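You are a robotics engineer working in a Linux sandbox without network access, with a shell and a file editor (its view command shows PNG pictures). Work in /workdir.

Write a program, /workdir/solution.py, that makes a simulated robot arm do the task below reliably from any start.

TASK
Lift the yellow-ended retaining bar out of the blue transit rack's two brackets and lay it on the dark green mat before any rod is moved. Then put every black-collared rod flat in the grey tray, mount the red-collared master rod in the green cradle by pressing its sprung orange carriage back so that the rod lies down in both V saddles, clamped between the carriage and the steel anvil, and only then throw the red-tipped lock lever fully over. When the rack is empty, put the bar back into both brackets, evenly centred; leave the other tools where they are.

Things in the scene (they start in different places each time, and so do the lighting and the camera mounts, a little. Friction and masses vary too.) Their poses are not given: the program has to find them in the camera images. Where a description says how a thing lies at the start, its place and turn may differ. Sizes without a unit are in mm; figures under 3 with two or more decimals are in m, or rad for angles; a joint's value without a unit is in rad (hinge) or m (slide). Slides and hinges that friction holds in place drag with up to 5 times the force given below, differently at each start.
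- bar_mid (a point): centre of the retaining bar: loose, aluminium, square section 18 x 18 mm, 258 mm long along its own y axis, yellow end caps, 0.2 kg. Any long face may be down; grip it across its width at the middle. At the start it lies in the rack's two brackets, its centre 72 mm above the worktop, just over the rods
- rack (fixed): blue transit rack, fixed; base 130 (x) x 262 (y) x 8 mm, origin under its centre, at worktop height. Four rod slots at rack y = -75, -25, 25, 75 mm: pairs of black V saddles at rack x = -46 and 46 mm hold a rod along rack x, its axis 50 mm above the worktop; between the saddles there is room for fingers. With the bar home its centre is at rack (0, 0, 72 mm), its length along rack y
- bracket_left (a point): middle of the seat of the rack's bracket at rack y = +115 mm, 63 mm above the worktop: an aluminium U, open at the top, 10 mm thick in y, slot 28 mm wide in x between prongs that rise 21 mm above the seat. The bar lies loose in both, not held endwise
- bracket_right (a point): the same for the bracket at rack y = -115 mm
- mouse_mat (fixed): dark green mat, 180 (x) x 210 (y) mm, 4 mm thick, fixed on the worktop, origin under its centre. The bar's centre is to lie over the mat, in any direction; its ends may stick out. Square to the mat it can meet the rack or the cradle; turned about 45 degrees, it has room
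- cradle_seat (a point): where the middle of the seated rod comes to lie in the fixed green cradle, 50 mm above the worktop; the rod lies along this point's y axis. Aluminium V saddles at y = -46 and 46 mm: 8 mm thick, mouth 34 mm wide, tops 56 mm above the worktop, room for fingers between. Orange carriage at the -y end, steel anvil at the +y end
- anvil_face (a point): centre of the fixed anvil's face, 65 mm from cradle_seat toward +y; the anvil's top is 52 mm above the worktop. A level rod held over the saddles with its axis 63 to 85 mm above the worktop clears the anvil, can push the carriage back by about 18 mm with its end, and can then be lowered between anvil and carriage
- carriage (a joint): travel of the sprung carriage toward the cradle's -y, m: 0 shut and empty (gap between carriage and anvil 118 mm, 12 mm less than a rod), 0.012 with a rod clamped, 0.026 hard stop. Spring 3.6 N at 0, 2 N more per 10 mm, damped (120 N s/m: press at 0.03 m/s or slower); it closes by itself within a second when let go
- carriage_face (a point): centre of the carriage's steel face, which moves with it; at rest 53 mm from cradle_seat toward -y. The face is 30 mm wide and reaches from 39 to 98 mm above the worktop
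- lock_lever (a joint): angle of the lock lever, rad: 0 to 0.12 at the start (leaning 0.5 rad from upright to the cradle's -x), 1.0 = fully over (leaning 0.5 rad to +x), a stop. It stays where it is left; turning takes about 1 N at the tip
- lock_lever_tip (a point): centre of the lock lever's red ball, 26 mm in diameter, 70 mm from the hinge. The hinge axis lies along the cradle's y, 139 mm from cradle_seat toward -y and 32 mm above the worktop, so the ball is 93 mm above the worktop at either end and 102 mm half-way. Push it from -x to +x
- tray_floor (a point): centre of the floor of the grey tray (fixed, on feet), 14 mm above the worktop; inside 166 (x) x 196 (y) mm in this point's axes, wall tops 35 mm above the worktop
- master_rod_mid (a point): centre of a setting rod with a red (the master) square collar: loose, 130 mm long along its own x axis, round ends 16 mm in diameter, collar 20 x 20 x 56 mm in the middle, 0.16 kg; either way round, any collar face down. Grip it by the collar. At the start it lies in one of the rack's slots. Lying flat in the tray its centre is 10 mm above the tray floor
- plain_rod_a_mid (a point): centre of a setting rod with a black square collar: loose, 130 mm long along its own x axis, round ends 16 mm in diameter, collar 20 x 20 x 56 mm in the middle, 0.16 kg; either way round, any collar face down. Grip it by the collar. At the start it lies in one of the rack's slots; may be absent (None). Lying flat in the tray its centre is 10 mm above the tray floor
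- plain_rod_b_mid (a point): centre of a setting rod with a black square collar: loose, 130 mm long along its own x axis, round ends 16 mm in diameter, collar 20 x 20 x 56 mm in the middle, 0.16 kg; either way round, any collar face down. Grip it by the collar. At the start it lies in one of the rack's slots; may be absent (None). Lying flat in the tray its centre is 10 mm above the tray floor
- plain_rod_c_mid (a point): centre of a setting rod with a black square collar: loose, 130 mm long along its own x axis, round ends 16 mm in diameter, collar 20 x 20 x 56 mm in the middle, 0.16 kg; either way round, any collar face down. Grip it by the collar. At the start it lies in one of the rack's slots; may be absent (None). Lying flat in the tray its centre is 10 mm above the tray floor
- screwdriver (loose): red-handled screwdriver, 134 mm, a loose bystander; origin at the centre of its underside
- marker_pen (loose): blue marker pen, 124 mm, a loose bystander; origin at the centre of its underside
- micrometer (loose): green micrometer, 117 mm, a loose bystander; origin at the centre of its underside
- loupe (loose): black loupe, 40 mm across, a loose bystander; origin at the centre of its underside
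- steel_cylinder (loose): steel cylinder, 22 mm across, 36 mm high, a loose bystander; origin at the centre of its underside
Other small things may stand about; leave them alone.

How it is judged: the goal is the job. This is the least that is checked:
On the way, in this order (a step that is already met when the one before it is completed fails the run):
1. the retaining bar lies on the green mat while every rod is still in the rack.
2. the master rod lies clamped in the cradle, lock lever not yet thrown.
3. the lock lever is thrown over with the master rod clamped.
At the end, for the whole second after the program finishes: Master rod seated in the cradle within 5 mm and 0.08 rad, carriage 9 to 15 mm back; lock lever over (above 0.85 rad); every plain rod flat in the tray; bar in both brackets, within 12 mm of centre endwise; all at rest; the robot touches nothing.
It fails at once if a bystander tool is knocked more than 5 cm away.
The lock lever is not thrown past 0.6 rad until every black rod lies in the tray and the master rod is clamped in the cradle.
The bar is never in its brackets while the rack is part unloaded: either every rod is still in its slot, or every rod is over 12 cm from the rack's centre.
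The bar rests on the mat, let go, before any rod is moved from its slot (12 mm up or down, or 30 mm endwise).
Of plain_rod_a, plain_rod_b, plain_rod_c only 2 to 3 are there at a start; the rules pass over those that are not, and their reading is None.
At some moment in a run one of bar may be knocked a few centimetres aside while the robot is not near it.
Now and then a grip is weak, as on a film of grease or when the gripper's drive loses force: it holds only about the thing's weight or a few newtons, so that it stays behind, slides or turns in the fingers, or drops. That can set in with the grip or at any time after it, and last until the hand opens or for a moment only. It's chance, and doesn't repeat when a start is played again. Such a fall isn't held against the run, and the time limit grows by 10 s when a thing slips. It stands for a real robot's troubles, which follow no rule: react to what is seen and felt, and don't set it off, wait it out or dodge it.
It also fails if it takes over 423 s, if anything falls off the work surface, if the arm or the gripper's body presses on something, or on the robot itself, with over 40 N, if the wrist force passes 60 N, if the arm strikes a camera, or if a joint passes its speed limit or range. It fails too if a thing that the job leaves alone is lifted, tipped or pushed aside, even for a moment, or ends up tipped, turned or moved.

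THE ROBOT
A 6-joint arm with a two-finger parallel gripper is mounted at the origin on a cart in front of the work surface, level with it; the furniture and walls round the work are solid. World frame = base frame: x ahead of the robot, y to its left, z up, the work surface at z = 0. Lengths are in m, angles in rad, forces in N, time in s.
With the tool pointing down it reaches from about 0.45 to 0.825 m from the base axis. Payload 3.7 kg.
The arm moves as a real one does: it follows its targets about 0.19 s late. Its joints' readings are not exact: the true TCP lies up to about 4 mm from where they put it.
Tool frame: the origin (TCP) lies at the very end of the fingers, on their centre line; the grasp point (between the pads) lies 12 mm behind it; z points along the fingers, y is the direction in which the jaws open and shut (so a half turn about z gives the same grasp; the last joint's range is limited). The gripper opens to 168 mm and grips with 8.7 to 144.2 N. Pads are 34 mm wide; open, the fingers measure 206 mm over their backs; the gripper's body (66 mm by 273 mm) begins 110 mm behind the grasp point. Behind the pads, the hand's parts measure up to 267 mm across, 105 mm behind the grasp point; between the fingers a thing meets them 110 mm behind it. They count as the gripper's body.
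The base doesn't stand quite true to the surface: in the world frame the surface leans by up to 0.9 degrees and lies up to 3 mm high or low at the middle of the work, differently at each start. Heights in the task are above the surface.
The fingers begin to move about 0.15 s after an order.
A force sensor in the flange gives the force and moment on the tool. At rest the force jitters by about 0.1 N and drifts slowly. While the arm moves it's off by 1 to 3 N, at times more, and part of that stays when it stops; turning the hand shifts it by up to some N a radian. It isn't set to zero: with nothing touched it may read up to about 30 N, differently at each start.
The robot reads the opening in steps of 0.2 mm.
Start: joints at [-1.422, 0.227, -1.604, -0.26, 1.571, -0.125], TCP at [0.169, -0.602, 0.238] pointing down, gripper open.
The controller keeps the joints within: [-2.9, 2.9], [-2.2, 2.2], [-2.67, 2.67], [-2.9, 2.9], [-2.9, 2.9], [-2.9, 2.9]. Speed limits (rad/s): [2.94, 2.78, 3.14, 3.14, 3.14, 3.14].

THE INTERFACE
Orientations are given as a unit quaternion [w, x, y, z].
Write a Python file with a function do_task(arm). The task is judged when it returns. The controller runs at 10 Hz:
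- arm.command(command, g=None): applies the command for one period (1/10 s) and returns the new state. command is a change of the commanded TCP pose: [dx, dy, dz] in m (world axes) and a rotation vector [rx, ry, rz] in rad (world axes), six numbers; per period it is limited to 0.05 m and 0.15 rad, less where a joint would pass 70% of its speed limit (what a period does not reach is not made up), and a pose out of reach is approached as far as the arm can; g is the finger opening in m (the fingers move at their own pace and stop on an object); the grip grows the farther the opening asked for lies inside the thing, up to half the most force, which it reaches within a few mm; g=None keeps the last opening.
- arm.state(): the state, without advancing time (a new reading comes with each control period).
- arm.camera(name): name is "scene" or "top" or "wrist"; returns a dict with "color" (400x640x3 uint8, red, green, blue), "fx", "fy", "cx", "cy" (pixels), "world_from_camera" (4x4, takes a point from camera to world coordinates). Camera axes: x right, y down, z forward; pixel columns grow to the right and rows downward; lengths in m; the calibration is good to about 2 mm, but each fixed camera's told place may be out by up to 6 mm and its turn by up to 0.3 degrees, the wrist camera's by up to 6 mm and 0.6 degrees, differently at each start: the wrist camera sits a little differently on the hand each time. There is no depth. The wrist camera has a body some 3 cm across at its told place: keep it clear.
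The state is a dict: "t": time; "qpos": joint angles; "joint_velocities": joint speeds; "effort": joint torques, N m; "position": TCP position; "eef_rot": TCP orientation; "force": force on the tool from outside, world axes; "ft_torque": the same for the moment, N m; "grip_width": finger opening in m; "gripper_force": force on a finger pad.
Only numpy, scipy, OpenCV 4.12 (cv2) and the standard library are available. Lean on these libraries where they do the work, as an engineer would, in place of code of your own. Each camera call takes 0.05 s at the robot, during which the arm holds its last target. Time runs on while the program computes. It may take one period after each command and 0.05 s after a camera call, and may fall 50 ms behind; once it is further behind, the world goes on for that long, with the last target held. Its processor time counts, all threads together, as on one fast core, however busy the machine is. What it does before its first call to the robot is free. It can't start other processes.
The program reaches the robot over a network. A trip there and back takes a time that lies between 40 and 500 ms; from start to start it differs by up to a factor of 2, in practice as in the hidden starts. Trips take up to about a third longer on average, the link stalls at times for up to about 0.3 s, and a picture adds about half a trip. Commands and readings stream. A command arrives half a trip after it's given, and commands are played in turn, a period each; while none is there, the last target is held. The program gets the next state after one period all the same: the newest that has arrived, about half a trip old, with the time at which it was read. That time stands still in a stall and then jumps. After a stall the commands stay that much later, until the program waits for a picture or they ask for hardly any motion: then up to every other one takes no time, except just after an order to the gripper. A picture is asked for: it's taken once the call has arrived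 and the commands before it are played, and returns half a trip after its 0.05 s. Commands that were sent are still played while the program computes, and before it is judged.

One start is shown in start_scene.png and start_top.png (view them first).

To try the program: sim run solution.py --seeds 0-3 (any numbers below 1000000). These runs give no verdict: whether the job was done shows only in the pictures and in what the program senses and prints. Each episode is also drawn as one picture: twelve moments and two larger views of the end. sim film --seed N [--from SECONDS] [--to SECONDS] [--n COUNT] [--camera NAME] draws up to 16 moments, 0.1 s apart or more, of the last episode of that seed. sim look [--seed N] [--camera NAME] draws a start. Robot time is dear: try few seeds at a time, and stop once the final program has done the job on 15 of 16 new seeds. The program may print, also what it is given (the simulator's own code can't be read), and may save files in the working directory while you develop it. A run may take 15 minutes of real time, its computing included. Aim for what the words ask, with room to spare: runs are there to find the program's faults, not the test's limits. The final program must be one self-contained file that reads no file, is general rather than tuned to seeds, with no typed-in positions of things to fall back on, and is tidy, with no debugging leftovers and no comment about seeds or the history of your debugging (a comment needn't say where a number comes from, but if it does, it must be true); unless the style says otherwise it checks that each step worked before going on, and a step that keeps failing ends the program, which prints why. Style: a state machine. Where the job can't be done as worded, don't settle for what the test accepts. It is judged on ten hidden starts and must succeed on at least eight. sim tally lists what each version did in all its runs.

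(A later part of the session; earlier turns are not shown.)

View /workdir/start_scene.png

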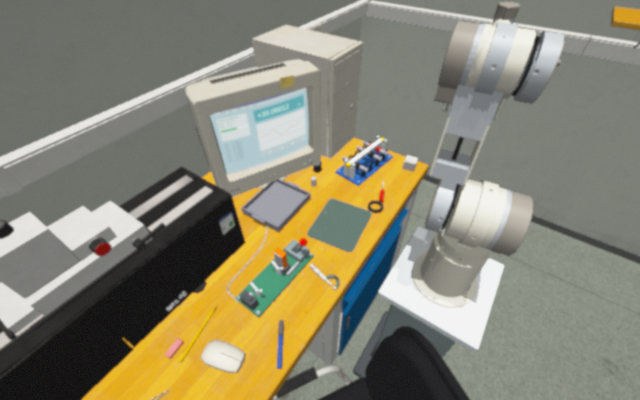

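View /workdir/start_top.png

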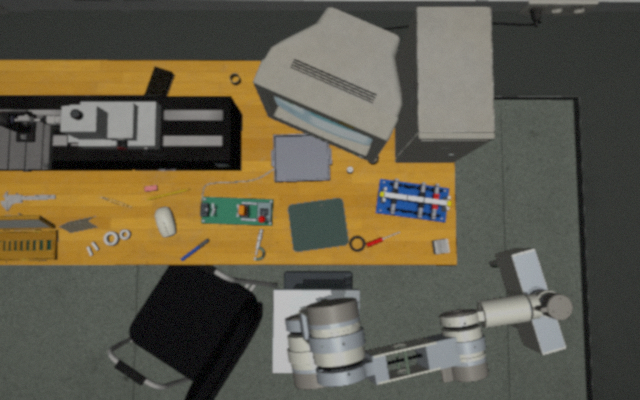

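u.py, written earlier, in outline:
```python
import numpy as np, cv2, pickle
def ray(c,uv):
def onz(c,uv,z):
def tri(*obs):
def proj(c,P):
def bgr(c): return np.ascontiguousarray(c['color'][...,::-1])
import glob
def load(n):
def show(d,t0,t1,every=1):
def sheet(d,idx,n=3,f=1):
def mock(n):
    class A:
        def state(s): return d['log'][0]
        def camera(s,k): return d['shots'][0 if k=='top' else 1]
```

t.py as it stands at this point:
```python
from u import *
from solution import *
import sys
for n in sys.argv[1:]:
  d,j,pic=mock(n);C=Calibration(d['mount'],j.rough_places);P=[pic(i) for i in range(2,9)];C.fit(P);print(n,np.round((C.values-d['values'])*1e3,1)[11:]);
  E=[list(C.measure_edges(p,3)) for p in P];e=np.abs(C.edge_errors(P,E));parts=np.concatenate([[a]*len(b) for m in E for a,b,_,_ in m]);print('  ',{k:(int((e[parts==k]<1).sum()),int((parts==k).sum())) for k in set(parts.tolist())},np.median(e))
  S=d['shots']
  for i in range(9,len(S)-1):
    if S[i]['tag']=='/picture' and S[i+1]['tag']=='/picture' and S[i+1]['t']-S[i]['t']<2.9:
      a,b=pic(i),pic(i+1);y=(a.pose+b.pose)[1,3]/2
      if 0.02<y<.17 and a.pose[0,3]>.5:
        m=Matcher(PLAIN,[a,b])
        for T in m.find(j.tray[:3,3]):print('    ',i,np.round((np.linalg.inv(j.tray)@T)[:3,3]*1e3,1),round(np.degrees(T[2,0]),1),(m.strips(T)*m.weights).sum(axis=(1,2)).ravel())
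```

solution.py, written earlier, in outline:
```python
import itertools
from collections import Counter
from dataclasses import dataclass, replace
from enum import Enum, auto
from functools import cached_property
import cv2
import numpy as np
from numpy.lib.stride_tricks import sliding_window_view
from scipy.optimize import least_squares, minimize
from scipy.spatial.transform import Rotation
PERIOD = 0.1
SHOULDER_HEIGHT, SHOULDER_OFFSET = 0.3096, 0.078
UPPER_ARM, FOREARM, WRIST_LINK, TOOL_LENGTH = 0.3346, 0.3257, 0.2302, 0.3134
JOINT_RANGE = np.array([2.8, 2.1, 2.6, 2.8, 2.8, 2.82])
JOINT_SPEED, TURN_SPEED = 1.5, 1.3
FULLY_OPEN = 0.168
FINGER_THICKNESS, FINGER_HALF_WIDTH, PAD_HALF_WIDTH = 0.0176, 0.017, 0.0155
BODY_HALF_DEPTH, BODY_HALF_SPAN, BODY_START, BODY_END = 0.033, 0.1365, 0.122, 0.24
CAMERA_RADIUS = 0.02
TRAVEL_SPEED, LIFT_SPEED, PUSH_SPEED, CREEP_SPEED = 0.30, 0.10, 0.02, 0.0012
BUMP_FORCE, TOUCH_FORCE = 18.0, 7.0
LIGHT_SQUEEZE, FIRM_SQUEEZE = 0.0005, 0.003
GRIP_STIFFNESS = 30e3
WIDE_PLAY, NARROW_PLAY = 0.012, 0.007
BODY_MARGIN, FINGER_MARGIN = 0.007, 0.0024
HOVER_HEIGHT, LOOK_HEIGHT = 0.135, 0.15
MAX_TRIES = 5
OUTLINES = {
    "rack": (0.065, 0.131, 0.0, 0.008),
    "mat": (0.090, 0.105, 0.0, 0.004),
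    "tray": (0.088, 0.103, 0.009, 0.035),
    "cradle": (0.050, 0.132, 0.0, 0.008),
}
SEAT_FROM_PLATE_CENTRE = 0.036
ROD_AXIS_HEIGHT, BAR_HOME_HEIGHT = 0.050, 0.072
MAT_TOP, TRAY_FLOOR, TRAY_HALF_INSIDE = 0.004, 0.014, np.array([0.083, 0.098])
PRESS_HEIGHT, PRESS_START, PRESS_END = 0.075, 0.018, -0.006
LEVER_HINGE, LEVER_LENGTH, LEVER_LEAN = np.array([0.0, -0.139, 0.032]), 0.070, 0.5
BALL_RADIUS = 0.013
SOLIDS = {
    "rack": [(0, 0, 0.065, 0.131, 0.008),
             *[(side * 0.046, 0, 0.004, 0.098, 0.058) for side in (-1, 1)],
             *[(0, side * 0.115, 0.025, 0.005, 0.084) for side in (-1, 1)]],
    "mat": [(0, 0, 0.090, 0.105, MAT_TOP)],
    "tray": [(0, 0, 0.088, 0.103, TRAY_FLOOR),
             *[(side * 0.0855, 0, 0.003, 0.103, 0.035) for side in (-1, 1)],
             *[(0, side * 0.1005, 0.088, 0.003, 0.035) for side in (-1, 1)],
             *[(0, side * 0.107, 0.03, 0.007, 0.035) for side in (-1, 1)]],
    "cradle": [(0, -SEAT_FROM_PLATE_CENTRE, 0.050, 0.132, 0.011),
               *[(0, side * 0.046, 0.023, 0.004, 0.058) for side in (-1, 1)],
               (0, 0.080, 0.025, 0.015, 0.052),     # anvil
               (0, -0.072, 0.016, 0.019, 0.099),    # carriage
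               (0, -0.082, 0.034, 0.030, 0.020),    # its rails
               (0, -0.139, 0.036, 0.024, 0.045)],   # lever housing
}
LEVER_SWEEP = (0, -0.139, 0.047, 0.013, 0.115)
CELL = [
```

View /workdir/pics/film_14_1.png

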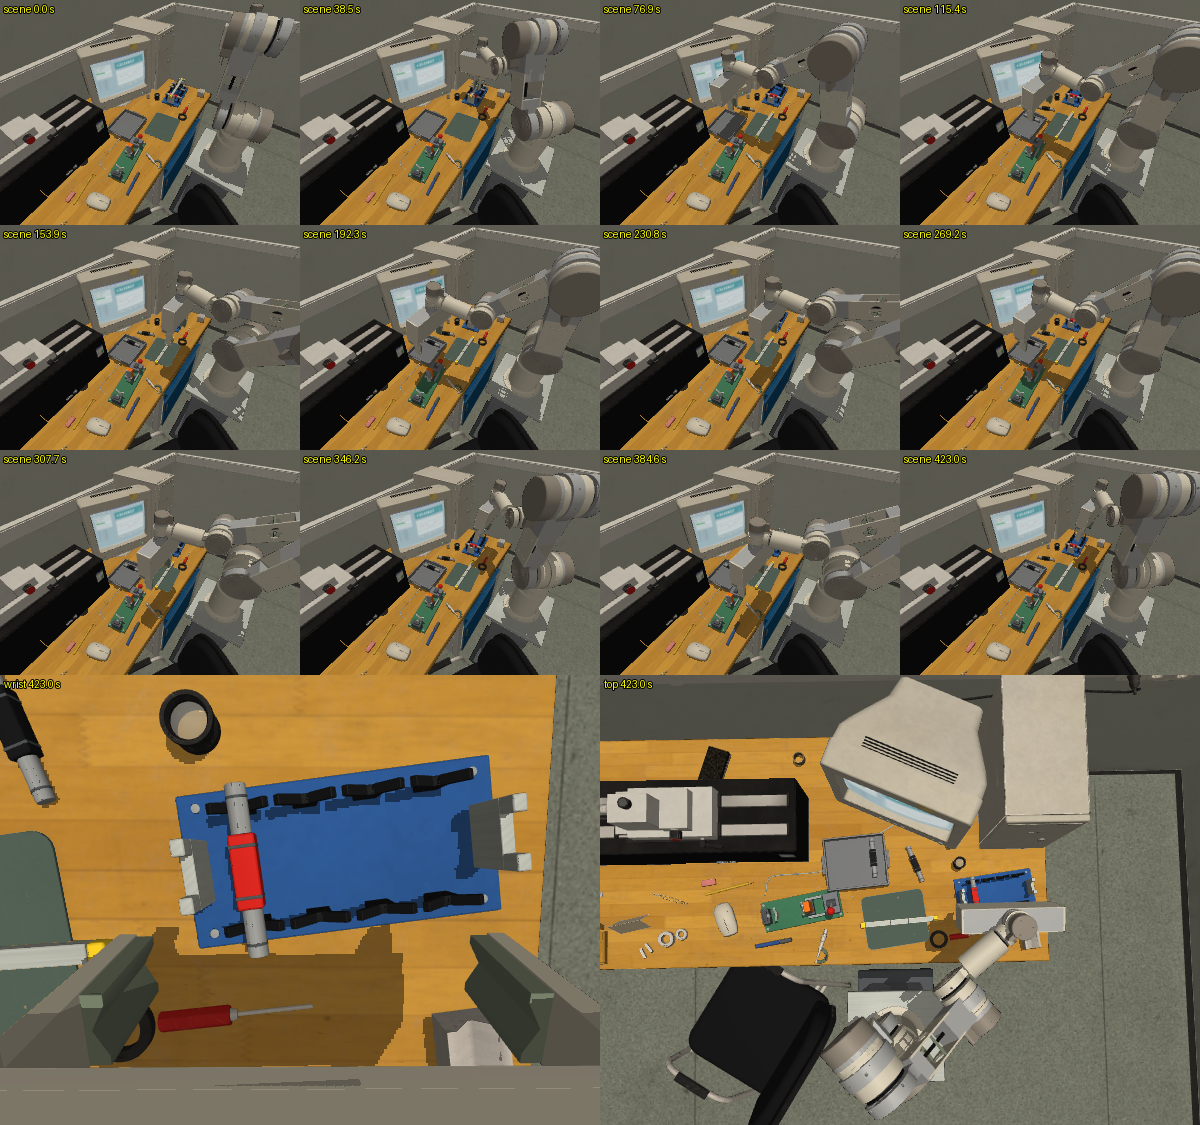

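```bash
cd /workdir; ls pics | head -80; cat > t.py <<'E'
from u import *
import solution as S
rows=[]
for n in ('21dbf','68b4e','bf4da','42de6','c20a0'):
    d,j,pic=mock(n)
    def col(i,F,hx,hy,z):
        p=pic(i) if i else S.Picture(d['shots'][0])
        x,y=np.meshgrid(np.linspace(-hx,hx,20),np.linspace(-hy,hy,20))
        c=S.sample(p.rgb,p.project(S.transform(F,np.dstack([x,y,0*x+z])))).reshape(-1,3)
        o=np.argsort(c.sum(1)); return c[o[40]],c[o[-40]]
    print(n,d['n'],'tray top',*col(0,j.tray,.06,.07,.014),'wrist',*col(6,j.tray,.06,.07,.014),'mat',*col(3,j.mat,.06,.07,.004))
    rows.append(np.hstack([bgr(d['shots'][i]) for i in (7,6)]))
cv2.imwrite('m.png',np.vstack(rows))
E
OMP_NUM_THREADS=1 python t.py
```

View /workdir/m.png

```text
film_10_0.png
film_10_10.png
film_10_14.png
film_11_3.png
film_14_1.png
film_14_10.png
film_14_14.png
film_2_0.png
film_3_6.png
film_4_0.png
film_5_6.png
film_6_6.png
film_7_6.png
look_1.png
look_10.png
look_11.png
look_12.png
look_13.png
look_14.png
look_15.png
look_16.png
look_17.png
look_18.png
look_19.png
look_2.png
look_20.png
look_21.png
look_22.png
look_23.png
look_24.png
look_25.png
look_26.png
look_27.png
look_28.png
look_29.png
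look_3.png
look_30.png
look_31.png
look_32.png
look_33.png
look_34.png
look_35.png
look_36.png
look_37.png
look_4.png
look_5.png
look_6.png
look_7.png
look_8.png
look_9.png
part_0_0.png
part_1_6.png
21dbf 34 tray top [118.8125 123.5938 126.2188] [120.5625 128.     131.    ] wrist [108.8438 113.0811 116.8496] [134.0156 139.9531 144.    ] mat [ 93.6367 109.     104.6055] [ 95.     110.5938 106.3652]
68b4e 34 tray top [134.1172 139.5742 145.4492] [137.     142.1875 149.    ] wrist [124.7812 129.3906 134.7812] [138.8438 143.2881 149.    ] mat [86.0156 99.0625 94.0625] [ 86.7812 101.0312  95.6875]
bf4da 36 tray top [136.2246 134.0879 137.6064] [142.     137.7969 142.2344] wrist [87.3125 85.8242 87.3125] [157.1572 155.1572 156.1572] mat [100.9766 115.0195 106.957 ] [102.5938 117.7461 108.5938]
42de6 103 tray top [125.3672 129.1562 134.2031] [130.8369 133.5869 138.2051] wrist [83.5586 84.7949 86.1074] [153.9668 155.9668 158.4688] mat [103.9912 116.915  109.9912] [105.9463 119.8926 112.8926]
c20a0 109 tray top [118.6934 121.4473 123.4551] [121.0215 124.6895 127.002 ] wrist [149.1221 149.     150.1221] [152.     152.4688 154.9834] mat [110. 123. 115.] [113.2266 124.9766 115.9766]
```

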